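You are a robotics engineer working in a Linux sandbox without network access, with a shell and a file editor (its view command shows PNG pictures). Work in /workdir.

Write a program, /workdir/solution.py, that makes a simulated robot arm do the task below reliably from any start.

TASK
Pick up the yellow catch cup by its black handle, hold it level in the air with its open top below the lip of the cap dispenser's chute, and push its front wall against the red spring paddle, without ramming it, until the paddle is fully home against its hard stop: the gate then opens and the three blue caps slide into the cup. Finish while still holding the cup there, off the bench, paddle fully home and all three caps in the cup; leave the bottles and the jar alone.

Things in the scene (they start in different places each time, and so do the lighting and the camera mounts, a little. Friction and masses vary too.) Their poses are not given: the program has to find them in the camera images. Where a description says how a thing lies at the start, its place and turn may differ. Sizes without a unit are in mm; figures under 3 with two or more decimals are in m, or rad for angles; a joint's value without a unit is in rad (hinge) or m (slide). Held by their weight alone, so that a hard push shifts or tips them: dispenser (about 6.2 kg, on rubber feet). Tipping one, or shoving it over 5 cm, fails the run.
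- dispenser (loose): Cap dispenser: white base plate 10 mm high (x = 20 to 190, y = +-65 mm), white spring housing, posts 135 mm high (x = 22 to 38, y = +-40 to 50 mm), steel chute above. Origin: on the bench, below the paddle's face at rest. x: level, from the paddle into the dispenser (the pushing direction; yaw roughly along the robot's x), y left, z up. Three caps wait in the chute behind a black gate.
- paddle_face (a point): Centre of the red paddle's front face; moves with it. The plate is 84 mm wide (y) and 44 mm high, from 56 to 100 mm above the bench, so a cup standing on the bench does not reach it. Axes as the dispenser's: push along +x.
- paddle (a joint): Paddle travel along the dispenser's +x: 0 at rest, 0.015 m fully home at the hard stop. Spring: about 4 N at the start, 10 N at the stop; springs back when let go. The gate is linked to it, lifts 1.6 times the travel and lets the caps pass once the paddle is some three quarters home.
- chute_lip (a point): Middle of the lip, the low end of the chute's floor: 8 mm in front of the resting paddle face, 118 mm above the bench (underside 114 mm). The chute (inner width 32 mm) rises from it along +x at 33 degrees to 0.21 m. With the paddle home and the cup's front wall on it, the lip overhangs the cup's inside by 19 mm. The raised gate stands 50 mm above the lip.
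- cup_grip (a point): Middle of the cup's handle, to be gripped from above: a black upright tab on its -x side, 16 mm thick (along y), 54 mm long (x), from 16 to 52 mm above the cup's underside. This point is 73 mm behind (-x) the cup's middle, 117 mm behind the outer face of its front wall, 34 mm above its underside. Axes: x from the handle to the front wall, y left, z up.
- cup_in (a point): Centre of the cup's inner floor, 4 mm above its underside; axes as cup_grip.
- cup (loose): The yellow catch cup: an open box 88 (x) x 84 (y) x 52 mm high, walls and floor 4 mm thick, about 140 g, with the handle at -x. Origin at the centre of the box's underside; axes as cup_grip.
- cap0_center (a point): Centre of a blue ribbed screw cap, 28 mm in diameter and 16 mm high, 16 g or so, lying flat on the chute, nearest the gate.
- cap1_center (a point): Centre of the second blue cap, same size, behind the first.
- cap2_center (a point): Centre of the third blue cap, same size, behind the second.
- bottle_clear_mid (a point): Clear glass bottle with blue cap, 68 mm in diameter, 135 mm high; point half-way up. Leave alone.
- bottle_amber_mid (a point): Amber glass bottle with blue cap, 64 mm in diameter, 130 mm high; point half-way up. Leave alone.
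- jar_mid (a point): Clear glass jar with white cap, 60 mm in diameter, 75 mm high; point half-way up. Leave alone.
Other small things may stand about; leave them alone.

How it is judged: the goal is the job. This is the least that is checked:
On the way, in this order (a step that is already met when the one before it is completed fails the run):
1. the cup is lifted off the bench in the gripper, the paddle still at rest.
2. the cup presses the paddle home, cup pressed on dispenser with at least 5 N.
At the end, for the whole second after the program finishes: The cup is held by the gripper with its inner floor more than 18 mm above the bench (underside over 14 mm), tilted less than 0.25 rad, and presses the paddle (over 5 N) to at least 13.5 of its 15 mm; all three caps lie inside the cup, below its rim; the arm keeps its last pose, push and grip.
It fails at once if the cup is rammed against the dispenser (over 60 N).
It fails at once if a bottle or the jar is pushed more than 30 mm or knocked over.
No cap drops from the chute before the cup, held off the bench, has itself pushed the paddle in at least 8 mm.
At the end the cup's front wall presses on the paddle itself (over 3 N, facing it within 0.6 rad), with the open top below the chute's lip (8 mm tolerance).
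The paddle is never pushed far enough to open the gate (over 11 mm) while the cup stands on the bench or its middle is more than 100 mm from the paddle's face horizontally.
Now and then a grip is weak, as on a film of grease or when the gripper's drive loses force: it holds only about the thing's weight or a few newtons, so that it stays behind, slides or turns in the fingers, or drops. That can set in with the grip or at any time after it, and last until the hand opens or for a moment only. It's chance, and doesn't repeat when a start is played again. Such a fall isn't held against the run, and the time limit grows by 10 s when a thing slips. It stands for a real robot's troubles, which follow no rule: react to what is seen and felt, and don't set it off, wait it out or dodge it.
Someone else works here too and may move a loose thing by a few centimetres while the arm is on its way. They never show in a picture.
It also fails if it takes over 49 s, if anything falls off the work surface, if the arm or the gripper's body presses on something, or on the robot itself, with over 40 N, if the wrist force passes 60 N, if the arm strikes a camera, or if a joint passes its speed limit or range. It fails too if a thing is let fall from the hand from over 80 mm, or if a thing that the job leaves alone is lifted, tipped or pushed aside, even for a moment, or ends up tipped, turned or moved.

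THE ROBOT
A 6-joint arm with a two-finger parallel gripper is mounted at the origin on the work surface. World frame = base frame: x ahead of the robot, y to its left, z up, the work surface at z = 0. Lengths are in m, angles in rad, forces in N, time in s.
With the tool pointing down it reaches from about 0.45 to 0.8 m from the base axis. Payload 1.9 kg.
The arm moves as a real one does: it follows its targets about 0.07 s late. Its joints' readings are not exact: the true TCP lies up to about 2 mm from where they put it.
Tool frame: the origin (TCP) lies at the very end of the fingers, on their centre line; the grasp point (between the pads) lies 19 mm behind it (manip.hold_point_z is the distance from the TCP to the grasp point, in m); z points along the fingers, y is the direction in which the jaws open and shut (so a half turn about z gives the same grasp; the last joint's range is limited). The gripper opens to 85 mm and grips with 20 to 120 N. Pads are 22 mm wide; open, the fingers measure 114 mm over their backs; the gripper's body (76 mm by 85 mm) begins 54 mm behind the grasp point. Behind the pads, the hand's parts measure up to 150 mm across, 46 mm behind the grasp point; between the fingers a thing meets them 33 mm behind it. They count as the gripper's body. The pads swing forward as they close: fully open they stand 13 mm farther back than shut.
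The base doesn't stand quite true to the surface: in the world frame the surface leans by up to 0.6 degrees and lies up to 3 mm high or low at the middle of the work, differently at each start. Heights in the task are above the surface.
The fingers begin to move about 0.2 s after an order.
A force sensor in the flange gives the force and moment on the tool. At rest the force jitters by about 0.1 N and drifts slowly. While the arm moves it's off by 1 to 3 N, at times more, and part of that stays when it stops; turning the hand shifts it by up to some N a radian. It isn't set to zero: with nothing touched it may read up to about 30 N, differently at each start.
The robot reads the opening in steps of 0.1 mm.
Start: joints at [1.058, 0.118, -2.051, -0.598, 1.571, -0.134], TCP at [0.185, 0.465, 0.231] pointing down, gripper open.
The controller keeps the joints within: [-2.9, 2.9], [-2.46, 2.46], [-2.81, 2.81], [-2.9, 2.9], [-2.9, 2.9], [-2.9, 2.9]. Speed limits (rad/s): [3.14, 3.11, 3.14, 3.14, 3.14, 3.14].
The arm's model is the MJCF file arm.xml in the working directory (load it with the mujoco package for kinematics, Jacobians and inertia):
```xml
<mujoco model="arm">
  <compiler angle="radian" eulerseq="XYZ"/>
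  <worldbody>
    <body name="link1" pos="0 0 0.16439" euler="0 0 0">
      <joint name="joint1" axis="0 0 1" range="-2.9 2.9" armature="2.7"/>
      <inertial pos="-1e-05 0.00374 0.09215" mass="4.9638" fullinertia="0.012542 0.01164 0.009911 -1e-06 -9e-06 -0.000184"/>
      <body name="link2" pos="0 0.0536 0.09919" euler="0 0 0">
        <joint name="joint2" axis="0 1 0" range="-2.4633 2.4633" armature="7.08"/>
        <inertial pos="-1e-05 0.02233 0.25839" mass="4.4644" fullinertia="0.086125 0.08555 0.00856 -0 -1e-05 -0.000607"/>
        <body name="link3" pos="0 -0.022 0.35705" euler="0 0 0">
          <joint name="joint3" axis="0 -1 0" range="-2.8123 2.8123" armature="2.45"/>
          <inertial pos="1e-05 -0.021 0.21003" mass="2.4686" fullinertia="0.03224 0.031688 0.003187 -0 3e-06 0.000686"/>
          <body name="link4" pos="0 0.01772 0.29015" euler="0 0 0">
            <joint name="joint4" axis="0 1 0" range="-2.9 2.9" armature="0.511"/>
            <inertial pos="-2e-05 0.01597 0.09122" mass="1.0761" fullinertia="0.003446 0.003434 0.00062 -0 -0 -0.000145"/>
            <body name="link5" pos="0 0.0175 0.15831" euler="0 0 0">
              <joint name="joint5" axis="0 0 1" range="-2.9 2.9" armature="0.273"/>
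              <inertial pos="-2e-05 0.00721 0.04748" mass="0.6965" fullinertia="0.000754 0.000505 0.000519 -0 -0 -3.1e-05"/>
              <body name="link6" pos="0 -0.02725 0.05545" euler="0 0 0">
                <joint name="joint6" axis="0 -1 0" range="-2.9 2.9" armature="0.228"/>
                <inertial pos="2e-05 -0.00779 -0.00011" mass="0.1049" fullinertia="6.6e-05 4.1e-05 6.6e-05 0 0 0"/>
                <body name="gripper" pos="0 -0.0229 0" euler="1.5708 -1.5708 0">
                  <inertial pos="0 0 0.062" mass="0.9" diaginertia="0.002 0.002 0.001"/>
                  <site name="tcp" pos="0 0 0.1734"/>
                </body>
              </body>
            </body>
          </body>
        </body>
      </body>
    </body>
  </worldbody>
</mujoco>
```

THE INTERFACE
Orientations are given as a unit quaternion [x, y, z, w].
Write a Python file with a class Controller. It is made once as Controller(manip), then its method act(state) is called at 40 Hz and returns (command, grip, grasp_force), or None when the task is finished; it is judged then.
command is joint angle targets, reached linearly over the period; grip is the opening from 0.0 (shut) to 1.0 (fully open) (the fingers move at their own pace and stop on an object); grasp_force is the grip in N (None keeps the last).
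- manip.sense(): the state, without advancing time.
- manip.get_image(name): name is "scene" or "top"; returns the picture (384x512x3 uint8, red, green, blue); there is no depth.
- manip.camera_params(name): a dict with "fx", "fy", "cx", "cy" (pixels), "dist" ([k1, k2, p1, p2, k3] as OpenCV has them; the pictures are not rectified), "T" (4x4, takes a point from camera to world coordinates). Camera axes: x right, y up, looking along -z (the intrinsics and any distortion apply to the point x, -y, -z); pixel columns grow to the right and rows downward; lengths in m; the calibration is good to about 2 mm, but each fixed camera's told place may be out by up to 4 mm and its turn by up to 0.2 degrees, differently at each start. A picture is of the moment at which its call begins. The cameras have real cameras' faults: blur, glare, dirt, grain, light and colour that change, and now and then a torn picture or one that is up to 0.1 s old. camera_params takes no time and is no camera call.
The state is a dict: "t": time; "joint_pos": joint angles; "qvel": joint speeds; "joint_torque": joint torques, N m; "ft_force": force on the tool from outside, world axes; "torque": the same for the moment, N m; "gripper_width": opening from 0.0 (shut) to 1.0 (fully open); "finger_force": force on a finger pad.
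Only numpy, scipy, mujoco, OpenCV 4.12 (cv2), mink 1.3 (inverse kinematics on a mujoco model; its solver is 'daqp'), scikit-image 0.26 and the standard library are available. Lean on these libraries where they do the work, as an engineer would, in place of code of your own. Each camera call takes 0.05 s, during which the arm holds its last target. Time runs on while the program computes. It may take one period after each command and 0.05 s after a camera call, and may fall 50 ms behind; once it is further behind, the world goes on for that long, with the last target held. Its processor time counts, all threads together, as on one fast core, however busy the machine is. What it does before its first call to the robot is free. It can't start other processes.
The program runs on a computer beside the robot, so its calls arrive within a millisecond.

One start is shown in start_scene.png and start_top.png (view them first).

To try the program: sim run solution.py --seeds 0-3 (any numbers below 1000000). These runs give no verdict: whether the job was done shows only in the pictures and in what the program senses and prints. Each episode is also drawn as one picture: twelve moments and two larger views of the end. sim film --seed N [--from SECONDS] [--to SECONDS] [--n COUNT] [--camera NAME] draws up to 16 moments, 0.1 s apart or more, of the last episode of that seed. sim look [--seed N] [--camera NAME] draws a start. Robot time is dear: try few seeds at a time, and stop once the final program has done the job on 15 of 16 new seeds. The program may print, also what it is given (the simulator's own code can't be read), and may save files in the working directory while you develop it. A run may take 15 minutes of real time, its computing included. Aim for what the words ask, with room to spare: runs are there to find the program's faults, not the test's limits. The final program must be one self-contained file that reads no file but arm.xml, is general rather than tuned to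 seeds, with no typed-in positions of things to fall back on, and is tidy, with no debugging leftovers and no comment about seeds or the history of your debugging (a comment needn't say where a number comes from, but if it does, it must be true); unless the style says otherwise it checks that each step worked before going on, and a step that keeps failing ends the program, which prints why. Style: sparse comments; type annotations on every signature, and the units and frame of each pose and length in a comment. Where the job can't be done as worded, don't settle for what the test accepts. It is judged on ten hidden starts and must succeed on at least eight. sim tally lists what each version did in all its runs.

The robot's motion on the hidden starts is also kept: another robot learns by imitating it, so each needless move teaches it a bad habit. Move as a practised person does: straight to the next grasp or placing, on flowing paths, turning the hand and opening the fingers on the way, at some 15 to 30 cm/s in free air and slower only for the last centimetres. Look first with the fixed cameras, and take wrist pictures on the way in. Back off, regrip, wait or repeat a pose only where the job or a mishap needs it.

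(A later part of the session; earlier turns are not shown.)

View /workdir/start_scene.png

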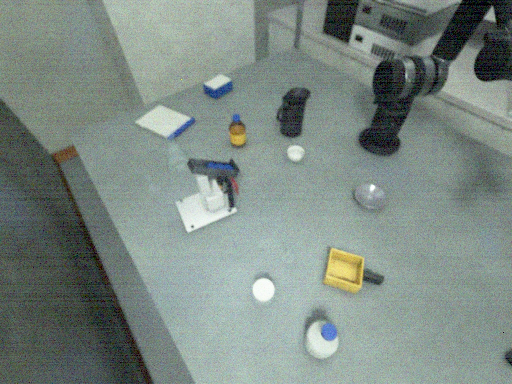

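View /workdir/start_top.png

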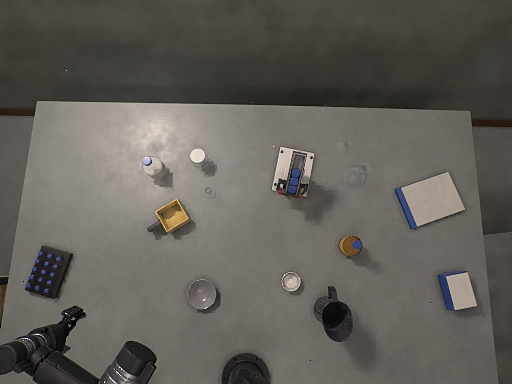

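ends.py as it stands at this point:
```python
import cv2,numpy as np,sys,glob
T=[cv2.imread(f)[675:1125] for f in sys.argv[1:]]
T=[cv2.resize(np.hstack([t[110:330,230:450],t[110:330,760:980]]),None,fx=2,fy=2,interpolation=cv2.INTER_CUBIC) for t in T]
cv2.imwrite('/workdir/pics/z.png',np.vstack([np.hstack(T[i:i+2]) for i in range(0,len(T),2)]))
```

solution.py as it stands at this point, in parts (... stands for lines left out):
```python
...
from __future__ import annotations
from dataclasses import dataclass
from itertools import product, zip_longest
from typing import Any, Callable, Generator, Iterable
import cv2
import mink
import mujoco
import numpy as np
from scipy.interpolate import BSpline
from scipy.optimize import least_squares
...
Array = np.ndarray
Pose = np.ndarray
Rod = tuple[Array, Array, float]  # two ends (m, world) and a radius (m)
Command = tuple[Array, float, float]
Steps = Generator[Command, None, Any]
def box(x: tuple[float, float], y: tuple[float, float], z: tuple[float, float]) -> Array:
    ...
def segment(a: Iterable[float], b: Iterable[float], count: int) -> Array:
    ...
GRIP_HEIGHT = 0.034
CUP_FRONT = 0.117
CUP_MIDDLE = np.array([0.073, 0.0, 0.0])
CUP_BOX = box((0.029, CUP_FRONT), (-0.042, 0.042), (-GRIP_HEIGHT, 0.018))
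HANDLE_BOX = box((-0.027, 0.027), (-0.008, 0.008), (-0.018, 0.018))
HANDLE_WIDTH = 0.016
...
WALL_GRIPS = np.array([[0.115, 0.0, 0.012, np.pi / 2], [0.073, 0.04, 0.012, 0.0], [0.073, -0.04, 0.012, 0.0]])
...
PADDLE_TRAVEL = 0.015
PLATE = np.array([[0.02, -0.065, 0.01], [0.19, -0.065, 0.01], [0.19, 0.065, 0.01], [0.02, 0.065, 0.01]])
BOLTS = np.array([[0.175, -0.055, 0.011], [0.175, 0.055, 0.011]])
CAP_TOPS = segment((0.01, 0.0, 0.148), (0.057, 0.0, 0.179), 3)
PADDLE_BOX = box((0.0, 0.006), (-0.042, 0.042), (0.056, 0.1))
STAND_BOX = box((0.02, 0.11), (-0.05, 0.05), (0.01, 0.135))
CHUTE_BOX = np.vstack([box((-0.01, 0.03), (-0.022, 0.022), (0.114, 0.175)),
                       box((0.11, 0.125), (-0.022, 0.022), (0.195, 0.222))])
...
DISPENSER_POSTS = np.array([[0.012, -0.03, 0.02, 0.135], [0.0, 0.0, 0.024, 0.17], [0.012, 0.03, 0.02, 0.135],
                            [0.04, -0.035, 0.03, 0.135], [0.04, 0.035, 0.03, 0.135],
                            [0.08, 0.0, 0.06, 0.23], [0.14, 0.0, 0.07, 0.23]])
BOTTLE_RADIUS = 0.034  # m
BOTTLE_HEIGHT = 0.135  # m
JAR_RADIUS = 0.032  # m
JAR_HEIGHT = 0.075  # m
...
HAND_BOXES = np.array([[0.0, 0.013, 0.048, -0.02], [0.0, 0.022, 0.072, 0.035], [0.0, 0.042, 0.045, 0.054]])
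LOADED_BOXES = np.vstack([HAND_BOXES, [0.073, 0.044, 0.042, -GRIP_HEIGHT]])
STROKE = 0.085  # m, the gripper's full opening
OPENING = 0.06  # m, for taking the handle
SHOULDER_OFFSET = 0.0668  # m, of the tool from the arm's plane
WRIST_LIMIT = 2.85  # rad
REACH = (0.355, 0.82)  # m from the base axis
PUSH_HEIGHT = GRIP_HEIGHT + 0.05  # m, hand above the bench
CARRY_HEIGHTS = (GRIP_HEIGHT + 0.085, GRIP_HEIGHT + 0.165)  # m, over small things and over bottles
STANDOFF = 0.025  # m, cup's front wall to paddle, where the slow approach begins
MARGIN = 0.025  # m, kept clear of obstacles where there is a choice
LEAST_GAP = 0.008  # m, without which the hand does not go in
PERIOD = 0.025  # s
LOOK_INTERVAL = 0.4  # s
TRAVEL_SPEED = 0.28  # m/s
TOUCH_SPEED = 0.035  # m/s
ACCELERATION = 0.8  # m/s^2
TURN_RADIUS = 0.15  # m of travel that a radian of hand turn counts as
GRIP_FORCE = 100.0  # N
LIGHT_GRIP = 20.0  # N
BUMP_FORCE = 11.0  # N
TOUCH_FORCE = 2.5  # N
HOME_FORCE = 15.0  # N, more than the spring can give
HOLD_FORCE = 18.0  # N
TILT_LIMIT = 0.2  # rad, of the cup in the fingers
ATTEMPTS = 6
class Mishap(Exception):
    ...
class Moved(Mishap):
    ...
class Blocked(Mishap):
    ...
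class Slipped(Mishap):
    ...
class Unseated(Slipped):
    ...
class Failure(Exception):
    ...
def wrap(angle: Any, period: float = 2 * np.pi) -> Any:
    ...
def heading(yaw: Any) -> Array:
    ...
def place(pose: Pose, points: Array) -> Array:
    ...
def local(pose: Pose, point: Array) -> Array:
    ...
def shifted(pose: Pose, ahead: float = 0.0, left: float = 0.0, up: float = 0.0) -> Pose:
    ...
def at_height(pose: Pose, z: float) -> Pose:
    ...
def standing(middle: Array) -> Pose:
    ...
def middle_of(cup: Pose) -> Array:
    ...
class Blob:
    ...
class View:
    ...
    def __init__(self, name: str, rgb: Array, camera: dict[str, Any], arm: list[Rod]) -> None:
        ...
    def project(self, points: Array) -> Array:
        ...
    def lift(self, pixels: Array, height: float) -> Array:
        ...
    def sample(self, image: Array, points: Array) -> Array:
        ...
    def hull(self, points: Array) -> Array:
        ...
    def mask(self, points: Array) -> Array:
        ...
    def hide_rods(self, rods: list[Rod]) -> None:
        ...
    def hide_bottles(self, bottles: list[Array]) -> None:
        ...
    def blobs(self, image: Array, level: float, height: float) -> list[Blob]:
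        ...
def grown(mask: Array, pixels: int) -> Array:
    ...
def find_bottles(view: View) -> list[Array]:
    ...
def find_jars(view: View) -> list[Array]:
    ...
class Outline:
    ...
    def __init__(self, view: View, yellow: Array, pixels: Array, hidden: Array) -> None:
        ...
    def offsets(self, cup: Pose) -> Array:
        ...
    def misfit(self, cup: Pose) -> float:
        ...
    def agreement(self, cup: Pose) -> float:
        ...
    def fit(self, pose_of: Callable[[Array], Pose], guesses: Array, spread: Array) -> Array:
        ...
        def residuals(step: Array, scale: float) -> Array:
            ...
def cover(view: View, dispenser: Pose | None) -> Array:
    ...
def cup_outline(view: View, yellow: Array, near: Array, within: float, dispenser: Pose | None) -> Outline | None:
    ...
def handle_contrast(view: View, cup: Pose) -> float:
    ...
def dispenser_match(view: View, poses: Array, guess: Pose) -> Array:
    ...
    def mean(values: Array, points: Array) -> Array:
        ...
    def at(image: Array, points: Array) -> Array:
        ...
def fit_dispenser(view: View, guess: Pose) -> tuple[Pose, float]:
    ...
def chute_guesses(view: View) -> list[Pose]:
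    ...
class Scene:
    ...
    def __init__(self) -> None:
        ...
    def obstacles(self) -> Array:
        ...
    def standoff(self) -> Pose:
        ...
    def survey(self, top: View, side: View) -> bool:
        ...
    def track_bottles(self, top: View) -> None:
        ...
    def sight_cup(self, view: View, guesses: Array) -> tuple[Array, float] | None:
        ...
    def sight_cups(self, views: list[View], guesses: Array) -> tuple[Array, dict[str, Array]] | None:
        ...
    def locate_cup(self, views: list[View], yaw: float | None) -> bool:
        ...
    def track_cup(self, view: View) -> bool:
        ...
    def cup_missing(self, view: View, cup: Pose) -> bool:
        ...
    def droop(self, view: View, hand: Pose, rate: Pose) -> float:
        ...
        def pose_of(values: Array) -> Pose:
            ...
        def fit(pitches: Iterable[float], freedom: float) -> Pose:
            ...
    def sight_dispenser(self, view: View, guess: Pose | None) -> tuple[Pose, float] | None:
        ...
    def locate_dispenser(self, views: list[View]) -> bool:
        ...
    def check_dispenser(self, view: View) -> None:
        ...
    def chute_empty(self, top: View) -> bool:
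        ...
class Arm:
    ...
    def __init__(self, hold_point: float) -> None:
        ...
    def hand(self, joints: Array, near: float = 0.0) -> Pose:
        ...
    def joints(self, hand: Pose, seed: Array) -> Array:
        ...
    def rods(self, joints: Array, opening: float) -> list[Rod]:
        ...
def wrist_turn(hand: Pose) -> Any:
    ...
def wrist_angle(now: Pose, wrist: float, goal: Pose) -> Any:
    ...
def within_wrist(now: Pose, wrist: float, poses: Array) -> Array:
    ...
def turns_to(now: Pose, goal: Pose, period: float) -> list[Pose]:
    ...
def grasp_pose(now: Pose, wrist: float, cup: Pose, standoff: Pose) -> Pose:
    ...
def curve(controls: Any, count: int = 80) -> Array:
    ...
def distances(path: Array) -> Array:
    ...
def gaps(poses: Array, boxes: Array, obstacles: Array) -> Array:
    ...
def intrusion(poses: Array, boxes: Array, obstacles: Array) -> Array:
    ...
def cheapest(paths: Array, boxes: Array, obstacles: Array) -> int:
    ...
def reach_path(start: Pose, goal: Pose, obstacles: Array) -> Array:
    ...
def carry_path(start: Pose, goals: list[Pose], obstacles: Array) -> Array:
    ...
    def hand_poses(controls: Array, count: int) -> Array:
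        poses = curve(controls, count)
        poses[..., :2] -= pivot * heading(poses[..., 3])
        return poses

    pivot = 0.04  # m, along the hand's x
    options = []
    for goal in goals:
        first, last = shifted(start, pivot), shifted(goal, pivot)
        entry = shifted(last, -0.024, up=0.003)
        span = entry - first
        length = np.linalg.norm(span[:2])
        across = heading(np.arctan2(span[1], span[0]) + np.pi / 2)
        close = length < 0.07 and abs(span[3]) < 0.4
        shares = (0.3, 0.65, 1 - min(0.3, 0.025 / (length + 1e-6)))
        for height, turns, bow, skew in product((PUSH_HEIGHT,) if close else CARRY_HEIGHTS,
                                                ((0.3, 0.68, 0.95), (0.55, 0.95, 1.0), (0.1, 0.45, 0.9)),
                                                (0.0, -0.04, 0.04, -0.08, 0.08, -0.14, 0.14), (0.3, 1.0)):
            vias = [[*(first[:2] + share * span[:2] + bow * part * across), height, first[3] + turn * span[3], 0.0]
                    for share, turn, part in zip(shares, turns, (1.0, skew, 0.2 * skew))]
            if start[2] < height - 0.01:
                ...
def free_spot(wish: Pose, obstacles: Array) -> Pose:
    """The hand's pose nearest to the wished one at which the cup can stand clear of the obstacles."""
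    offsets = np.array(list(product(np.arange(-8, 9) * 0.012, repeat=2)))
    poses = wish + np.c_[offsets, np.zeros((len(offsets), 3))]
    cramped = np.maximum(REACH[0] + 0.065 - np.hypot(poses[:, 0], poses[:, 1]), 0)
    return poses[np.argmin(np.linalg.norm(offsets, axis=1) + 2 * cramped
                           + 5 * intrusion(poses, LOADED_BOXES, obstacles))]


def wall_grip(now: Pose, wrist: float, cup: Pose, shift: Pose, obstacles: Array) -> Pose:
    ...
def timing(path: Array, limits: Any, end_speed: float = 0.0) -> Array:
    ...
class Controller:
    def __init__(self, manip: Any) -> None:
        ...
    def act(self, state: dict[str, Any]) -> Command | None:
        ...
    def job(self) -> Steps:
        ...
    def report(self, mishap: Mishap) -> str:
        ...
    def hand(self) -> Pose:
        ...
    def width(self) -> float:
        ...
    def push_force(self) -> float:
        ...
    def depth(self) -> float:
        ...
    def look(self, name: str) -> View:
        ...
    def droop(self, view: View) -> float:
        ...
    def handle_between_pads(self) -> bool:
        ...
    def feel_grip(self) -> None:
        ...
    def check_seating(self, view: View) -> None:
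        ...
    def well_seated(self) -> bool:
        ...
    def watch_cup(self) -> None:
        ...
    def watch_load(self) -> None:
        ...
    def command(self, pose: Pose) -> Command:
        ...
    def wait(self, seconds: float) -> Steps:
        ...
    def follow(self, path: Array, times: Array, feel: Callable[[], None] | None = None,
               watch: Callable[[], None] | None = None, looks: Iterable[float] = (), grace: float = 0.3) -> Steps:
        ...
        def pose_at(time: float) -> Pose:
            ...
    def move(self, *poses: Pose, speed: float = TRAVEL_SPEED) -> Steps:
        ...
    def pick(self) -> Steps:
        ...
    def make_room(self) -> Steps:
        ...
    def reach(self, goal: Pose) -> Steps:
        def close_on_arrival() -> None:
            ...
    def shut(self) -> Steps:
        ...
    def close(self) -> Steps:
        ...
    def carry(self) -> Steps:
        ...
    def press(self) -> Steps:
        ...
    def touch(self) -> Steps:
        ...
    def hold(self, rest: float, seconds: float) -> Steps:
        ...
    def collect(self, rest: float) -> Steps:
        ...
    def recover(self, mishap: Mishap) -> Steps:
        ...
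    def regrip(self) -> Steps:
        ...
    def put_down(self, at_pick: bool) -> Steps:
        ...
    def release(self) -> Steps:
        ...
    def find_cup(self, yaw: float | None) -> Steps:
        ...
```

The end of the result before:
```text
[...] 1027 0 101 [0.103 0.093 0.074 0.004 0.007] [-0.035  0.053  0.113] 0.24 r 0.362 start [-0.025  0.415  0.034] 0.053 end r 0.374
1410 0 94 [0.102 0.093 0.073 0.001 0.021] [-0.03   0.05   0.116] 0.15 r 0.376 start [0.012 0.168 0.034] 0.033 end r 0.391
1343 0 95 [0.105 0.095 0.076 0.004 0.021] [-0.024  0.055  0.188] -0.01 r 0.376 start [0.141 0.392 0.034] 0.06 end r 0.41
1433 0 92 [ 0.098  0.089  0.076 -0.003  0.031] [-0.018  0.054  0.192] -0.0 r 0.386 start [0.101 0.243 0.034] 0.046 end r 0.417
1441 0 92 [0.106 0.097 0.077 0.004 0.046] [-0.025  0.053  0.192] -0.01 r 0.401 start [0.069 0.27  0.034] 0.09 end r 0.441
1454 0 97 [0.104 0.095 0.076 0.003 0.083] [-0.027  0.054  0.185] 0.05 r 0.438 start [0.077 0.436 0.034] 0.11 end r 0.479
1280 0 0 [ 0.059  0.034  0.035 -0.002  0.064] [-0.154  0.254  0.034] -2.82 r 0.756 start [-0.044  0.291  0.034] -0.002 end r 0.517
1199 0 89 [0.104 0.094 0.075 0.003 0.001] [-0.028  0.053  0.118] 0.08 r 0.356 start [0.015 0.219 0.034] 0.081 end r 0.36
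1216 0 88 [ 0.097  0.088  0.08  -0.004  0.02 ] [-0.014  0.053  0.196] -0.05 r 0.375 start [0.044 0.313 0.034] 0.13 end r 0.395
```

```bash
cd /workdir; cat > e10.py <<'E'
exec(open('ed.py').read())
between("            vias = [[*(first","            if start[2] < height - 0.01",'''            vias = np.array([[*(first[:2] + share * span[:2] + bow * part * across), height,
                              first[3] + turn * span[3], 0.0]
                             for share, turn, part in zip(shares, turns, (1.0, skew, 0.2 * skew))])
            # Abreast of the dispenser, the cup keeps at least as far in front of it as at the entry.
            ahead, left, _ = local(entry, vias[:, :3]).T
            back = np.maximum(ahead, 0) * np.interp(np.abs(left), (0.14, 0.24), (1.0, 0.0))
            vias[:, :2] -= np.outer(back, heading(entry[3]))
''')
rep("    cramped = np.maximum(REACH[0] + 0.065 - np.hypot(poses[:, 0], poses[:, 1]), 0)\n",
"""    radius = np.linalg.norm(place(poses, np.array([np.zeros(3), CUP_MIDDLE]))[..., :2], axis=-1).min(axis=-1)
    cramped = np.maximum(REACH[0] + 0.065 - radius, 0)
""")
open('solution.py','w').write(s)
E
python e10.py; awk 'length>120' solution.py; python mc.py; python -u mc2.py; python - <<'E'
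import time
from solution import *
t=time.process_time();carry_path(np.array([.5,.3,.034,1,0]),[np.array([.45,-.1,.084,0,0]),np.array([.45,-.1,.084,6.28,0])],np.random.rand(12,4));print(time.process_time()-t)
E
```

```text
[1366  134] high 0.02666666666666667
hem reachgap carrygap rmin zmax T skew startgap
[[ 0.     0.006 -0.003  0.334  0.086  0.977  0.    -0.002]
 [ 0.     0.009  0.009  0.344  0.119  1.375  0.     0.009]
 [ 0.     0.012  0.012  0.35   0.119  1.492  0.     0.012]
 [ 0.     0.025  0.018  0.375  0.119  1.737  0.     0.024]
 [ 0.     0.09   0.02   0.415  0.119  2.34   0.     0.07 ]
 [ 1.     0.251  0.022  0.497  0.199  3.479  0.145  0.208]
 [ 1.     0.323  0.024  0.526  0.199  3.943  0.294  0.248]]
411 0 49 [ 0.1    0.092  0.083 -0.003  0.026] [0.005 0.05  0.199] -0.53 r 0.381 start [0.215 0.295 0.034] 0.076 end r 0.404
1433 0 53 [0.102 0.092 0.083 0.005 0.023] [-0.02   0.062  0.199] -0.02 r 0.378 start [0.101 0.243 0.034] 0.046 end r 0.417
1280 0 0 [ 0.059  0.034  0.035 -0.002  0.064] [-0.154  0.254  0.034] -2.82 r 0.756 start [-0.044  0.291  0.034] -0.002 end r 0.517
0.024426260000000033
```

```bash
cd /workdir; md5sum solution.py; sim run solution.py --seeds 500-507 2>&1 | cut -c1-200 | grep -v drawn; python ends.py pics/film_*_50[0-7].png
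```

View /workdir/pics/z.png

```text
55e6761817d38e0650df8e59ed02061a  solution.py
seed 500: ran (9.33 s, 0.08 s of it while the program computed)
  peaks (forces smoothed over 0.04 s; joint_speed as a share of its limit): {'wrist_N': 19.34, 'joint_speed': 0.49}; upsets: ['cup was moved 22 mm at 1.5 s']
  printed:
    At 1.8 s: the cup has moved
    Done at 8.0 s: paddle home, chute empty, caps in the cup
seed 501: ran (13.17 s, 0.09 s of it while the program computed)
  peaks (forces smoothed over 0.04 s; joint_speed as a share of its limit): {'wrist_N': 17.95, 'joint_speed': 0.57}
  printed:
    Done at 11.9 s: paddle home, chute empty, caps in the cup
seed 502: ran (9.88 s, 0.08 s of it while the program computed)
  peaks (forces smoothed over 0.04 s; joint_speed as a share of its limit): {'wrist_N': 20.21, 'joint_speed': 0.46}; upsets: ['cup was moved 20 mm at 1.4 s']
  printed:
    At 1.5 s: the cup has moved
    Done at 8.6 s: paddle home, chute empty, caps in the cup
seed 503: ran (9.36 s, 0.08 s of it while the program computed)
  peaks (forces smoothed over 0.04 s; joint_speed as a share of its limit): {'wrist_N': 22.74, 'joint_speed': 0.42}
  printed:
    Done at 8.1 s: paddle home, chute empty, caps in the cup
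seed 504: ran (10.27 s, 0.07 s of it while the program computed)
  peaks (forces smoothed over 0.04 s; joint_speed as a share of its limit): {'wrist_N': 19.91, 'joint_speed': 0.46}
  printed:
    Done at 9.0 s: paddle home, chute empty, caps in the cup
seed 505: ran (10.21 s, 0.08 s of it while the program computed)
  peaks (forces smoothed over 0.04 s; joint_speed as a share of its limit): {'wrist_N': 17.51, 'joint_speed': 0.42}
  printed:
    Done at 8.9 s: paddle home, chute empty, caps in the cup
seed 506: ran (12.17 s, 0.09 s of it while the program computed)
  peaks (forces smoothed over 0.04 s; joint_speed as a share of its limit): {'wrist_N': 19.5, 'joint_speed': 0.48}; upsets: ['cup was moved 34 mm at 1.9 s']
  printed:
    At 1.9 s: the cup has moved
    At 2.4 s: the cup has moved
    At 5.2 s: the cup seems to have turned in the fingers by 0.21 rad
    Done at 10.9 s: paddle home, chute empty, caps in the cup
seed 507: ran (14.47 s, 0.1 s of it while the program computed)
  peaks (forces smoothed over 0.04 s; joint_speed as a share of its limit): {'wrist_N': 20.44, 'joint_speed': 0.49}
  printed:
    At 6.3 s: the cup gave way before the paddle's stop
    Done at 13.2 s: paddle home, chute empty, caps in the cup
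8 run
```

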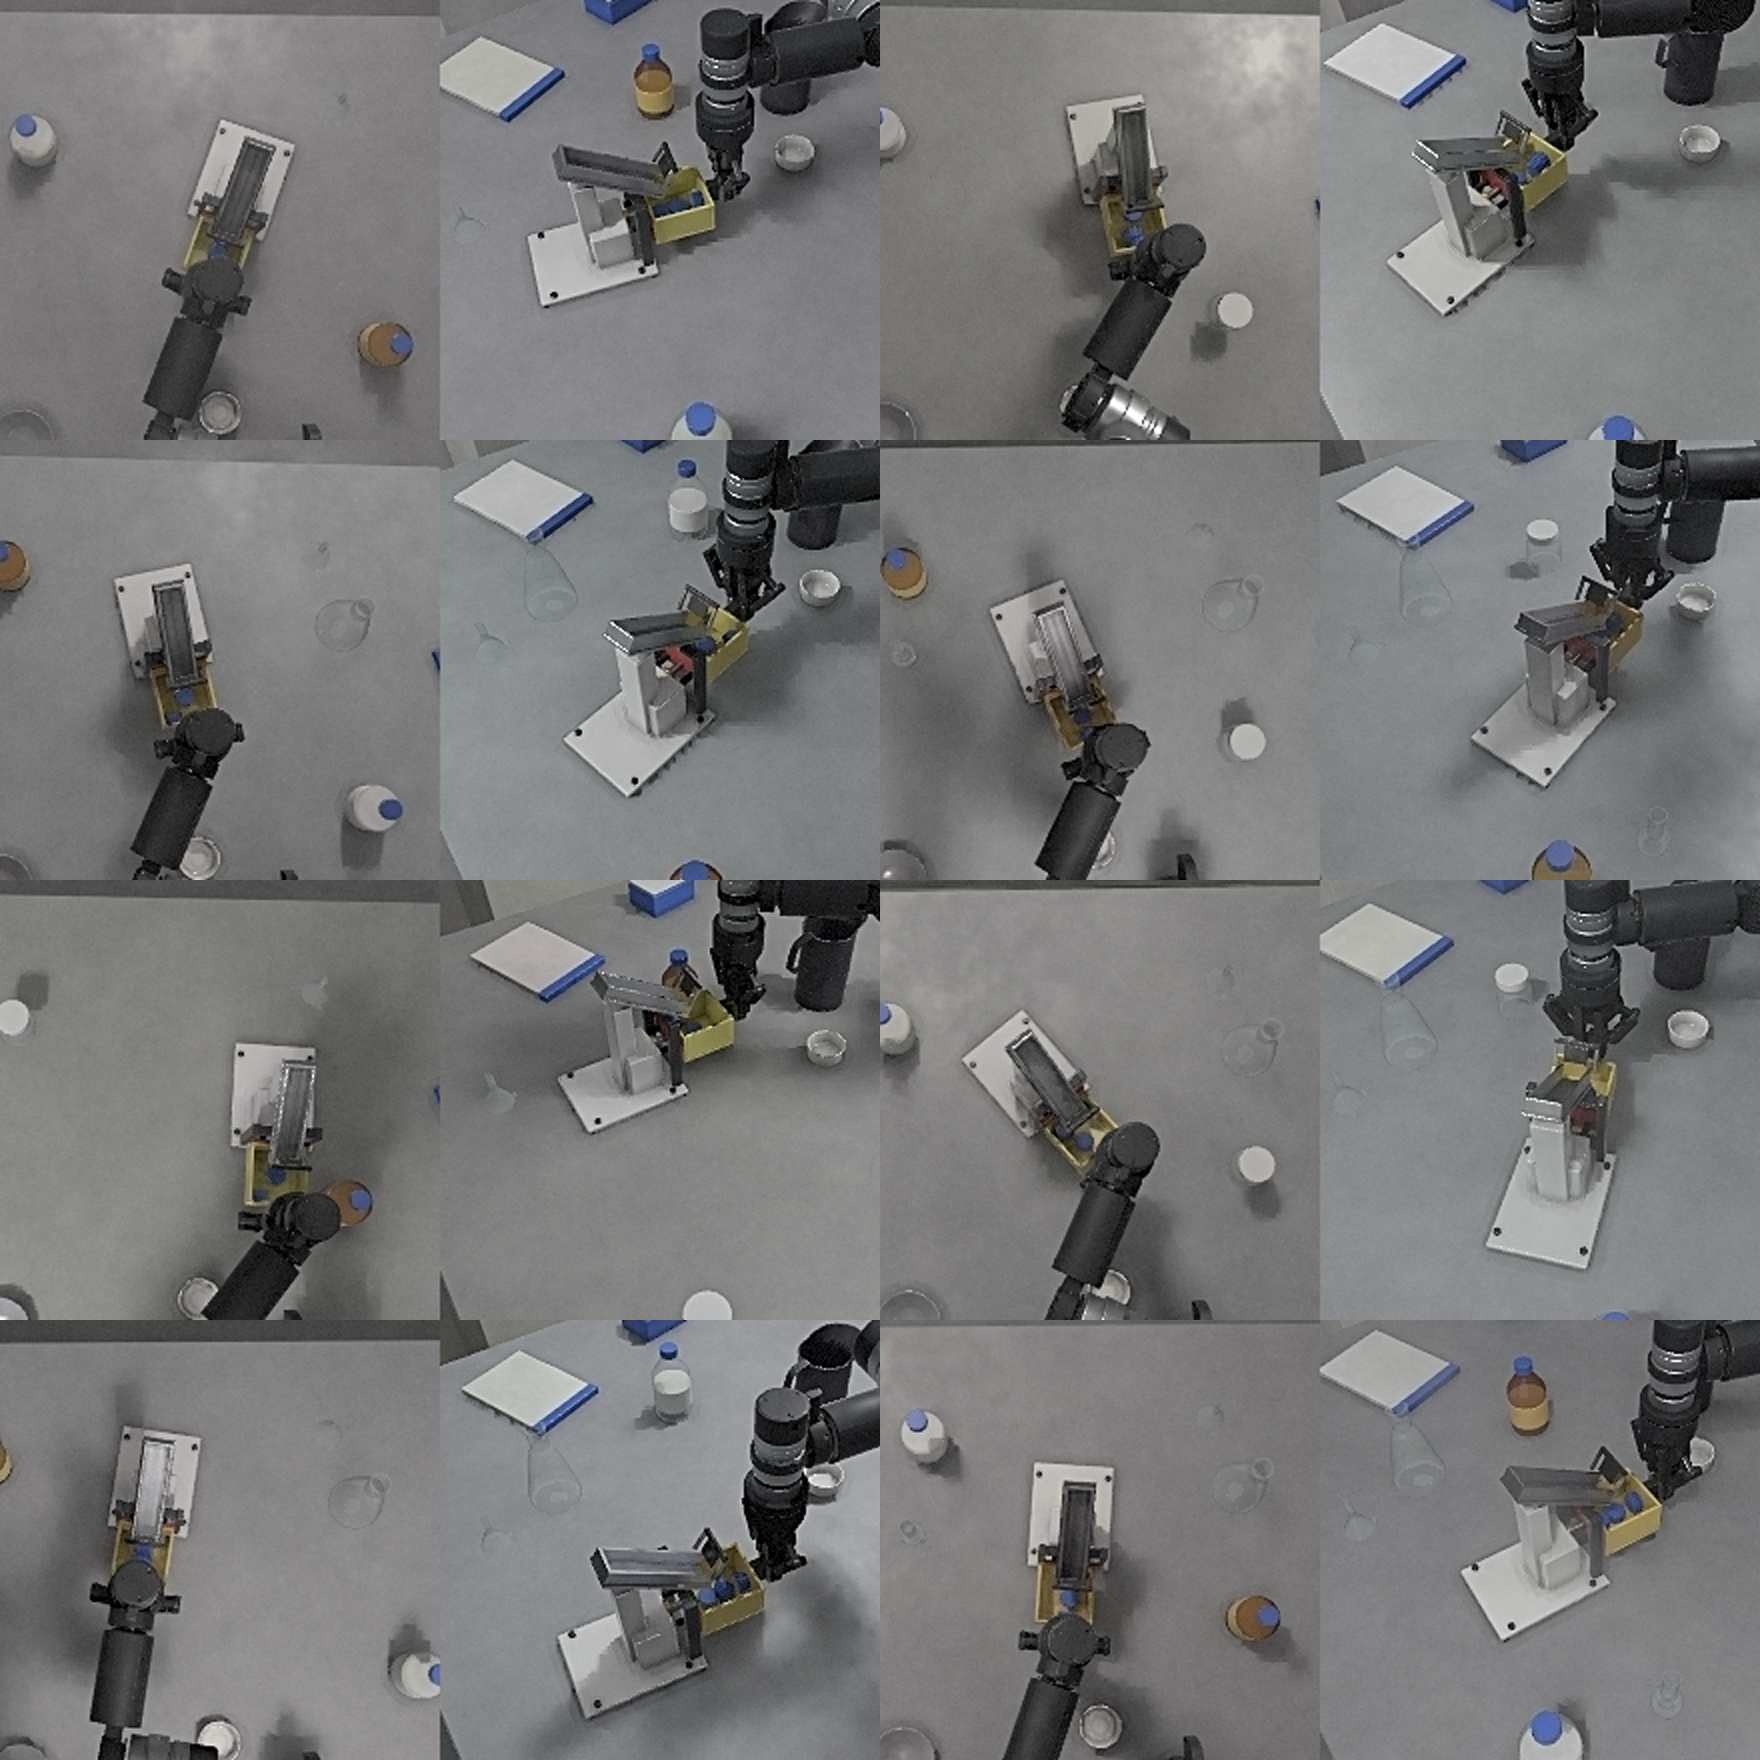

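```bash
cd /workdir; sim film --seed 507 --from 5 --to 8 --n 16; cp pics/part_*_507.png pics/a.png; cat solution.py dbg.py > dev.py; sim run dev.py --seeds 501,504,506,507 | cut -c1-200 | grep -v drawn; python - <<'E'
import cv2,numpy as np,glob
cv2.imwrite('pics/z.png',np.vstack([cv2.imread(sorted(glob.glob(f'pics/film_*_{s}.png'))[0])[:675] for s in (501,504)]))
I=cv2.imread('pics/a.png')
T=[cv2.resize(I[r*225+75:r*225+155,c*300+115:c*300+195],None,fx=4,fy=4,interpolation=cv2.INTER_CUBIC) for r in range(4) for c in range(4)]
cv2.imwrite('pics/c.png',np.vstack([np.hstack(T[i:i+4]) for i in (0,4,8,12)]))
E
```

View /workdir/pics/z.png

View /workdir/pics/c.png

```text
picture: /workdir/pics/part_10_507.png
seed 501: ran (13.16 s, 0.08 s of it while the program computed)
  peaks (forces smoothed over 0.04 s; joint_speed as a share of its limit): {'wrist_N': 17.8, 'joint_speed': 0.57}
  printed:
    tag 0.54_0.31_0.63 cup [0.536 0.307 5.481] disp [ 0.626 -0.217  0.189] bottles 2 jars 2
    Done at 11.9 s: paddle home, chute empty, caps in the cup
    [('stop', 11.36, 'depth 15.7'), ('F 17.7', 'r 0.579')] droops [] ffmin 96.68832778930664 qmax [2.39 1.2  1.26]
seed 504: ran (10.27 s, 0.07 s of it while the program computed)
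  peaks (forces smoothed over 0.04 s; joint_speed as a share of its limit): {'wrist_N': 19.89, 'joint_speed': 0.46}
  printed:
    tag 0.60_0.11_0.53 cup [0.604 0.113 3.338] disp [ 0.53  -0.258 -0.057] bottles 2 jars 2
    Done at 9.0 s: paddle home, chute empty, caps in the cup
    [('stop', 8.47, 'depth 15.8'), ('F 19.2', 'r 0.500')] droops [] ffmin 97.19546556472778 qmax [2.5  1.37 2.54]
seed 506: ran (8.78 s, 0.08 s of it while the program computed)
  peaks (forces smoothed over 0.04 s; joint_speed as a share of its limit): {'wrist_N': 21.0, 'joint_speed': 0.48}; upsets: ['cup was moved 34 mm at 1.8 s']
  printed:
    tag 0.54_0.20_0.63 cup [0.538 0.198 5.731] disp [ 0.629 -0.036 -0.165] bottles 2 jars 1
    At 1.9 s: the cup has moved
    At 2.3 s: the cup has moved
    Done at 7.5 s: paddle home, chute empty, caps in the cup
    [('stop', 6.98, 'depth 15.6'), ('F 20.4', 'r 0.532')] droops [] ffmin 97.18158602714539 qmax [2.37 1.3  0.73]
seed 507: ran (13.14 s, 0.09 s of it while the program computed)
  peaks (forces smoothed over 0.04 s; joint_speed as a share of its limit): {'wrist_N': 18.42, 'joint_speed': 0.49}
  printed:
    tag 0.42_0.15_0.54 cup [0.417 0.154 5.994] disp [ 0.545 -0.094 -0.074] bottles 2 jars 3
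    At 5.2 s: the push on the paddle was lost
    Done at 11.8 s: paddle home, chute empty, caps in the cup
    [('stop', 11.34, 'depth 16.2'), ('F 17.6', 'r 0.455')] droops [] ffmin 93.70370507240295 qmax [2.64 1.79 0.49]
4 run
```

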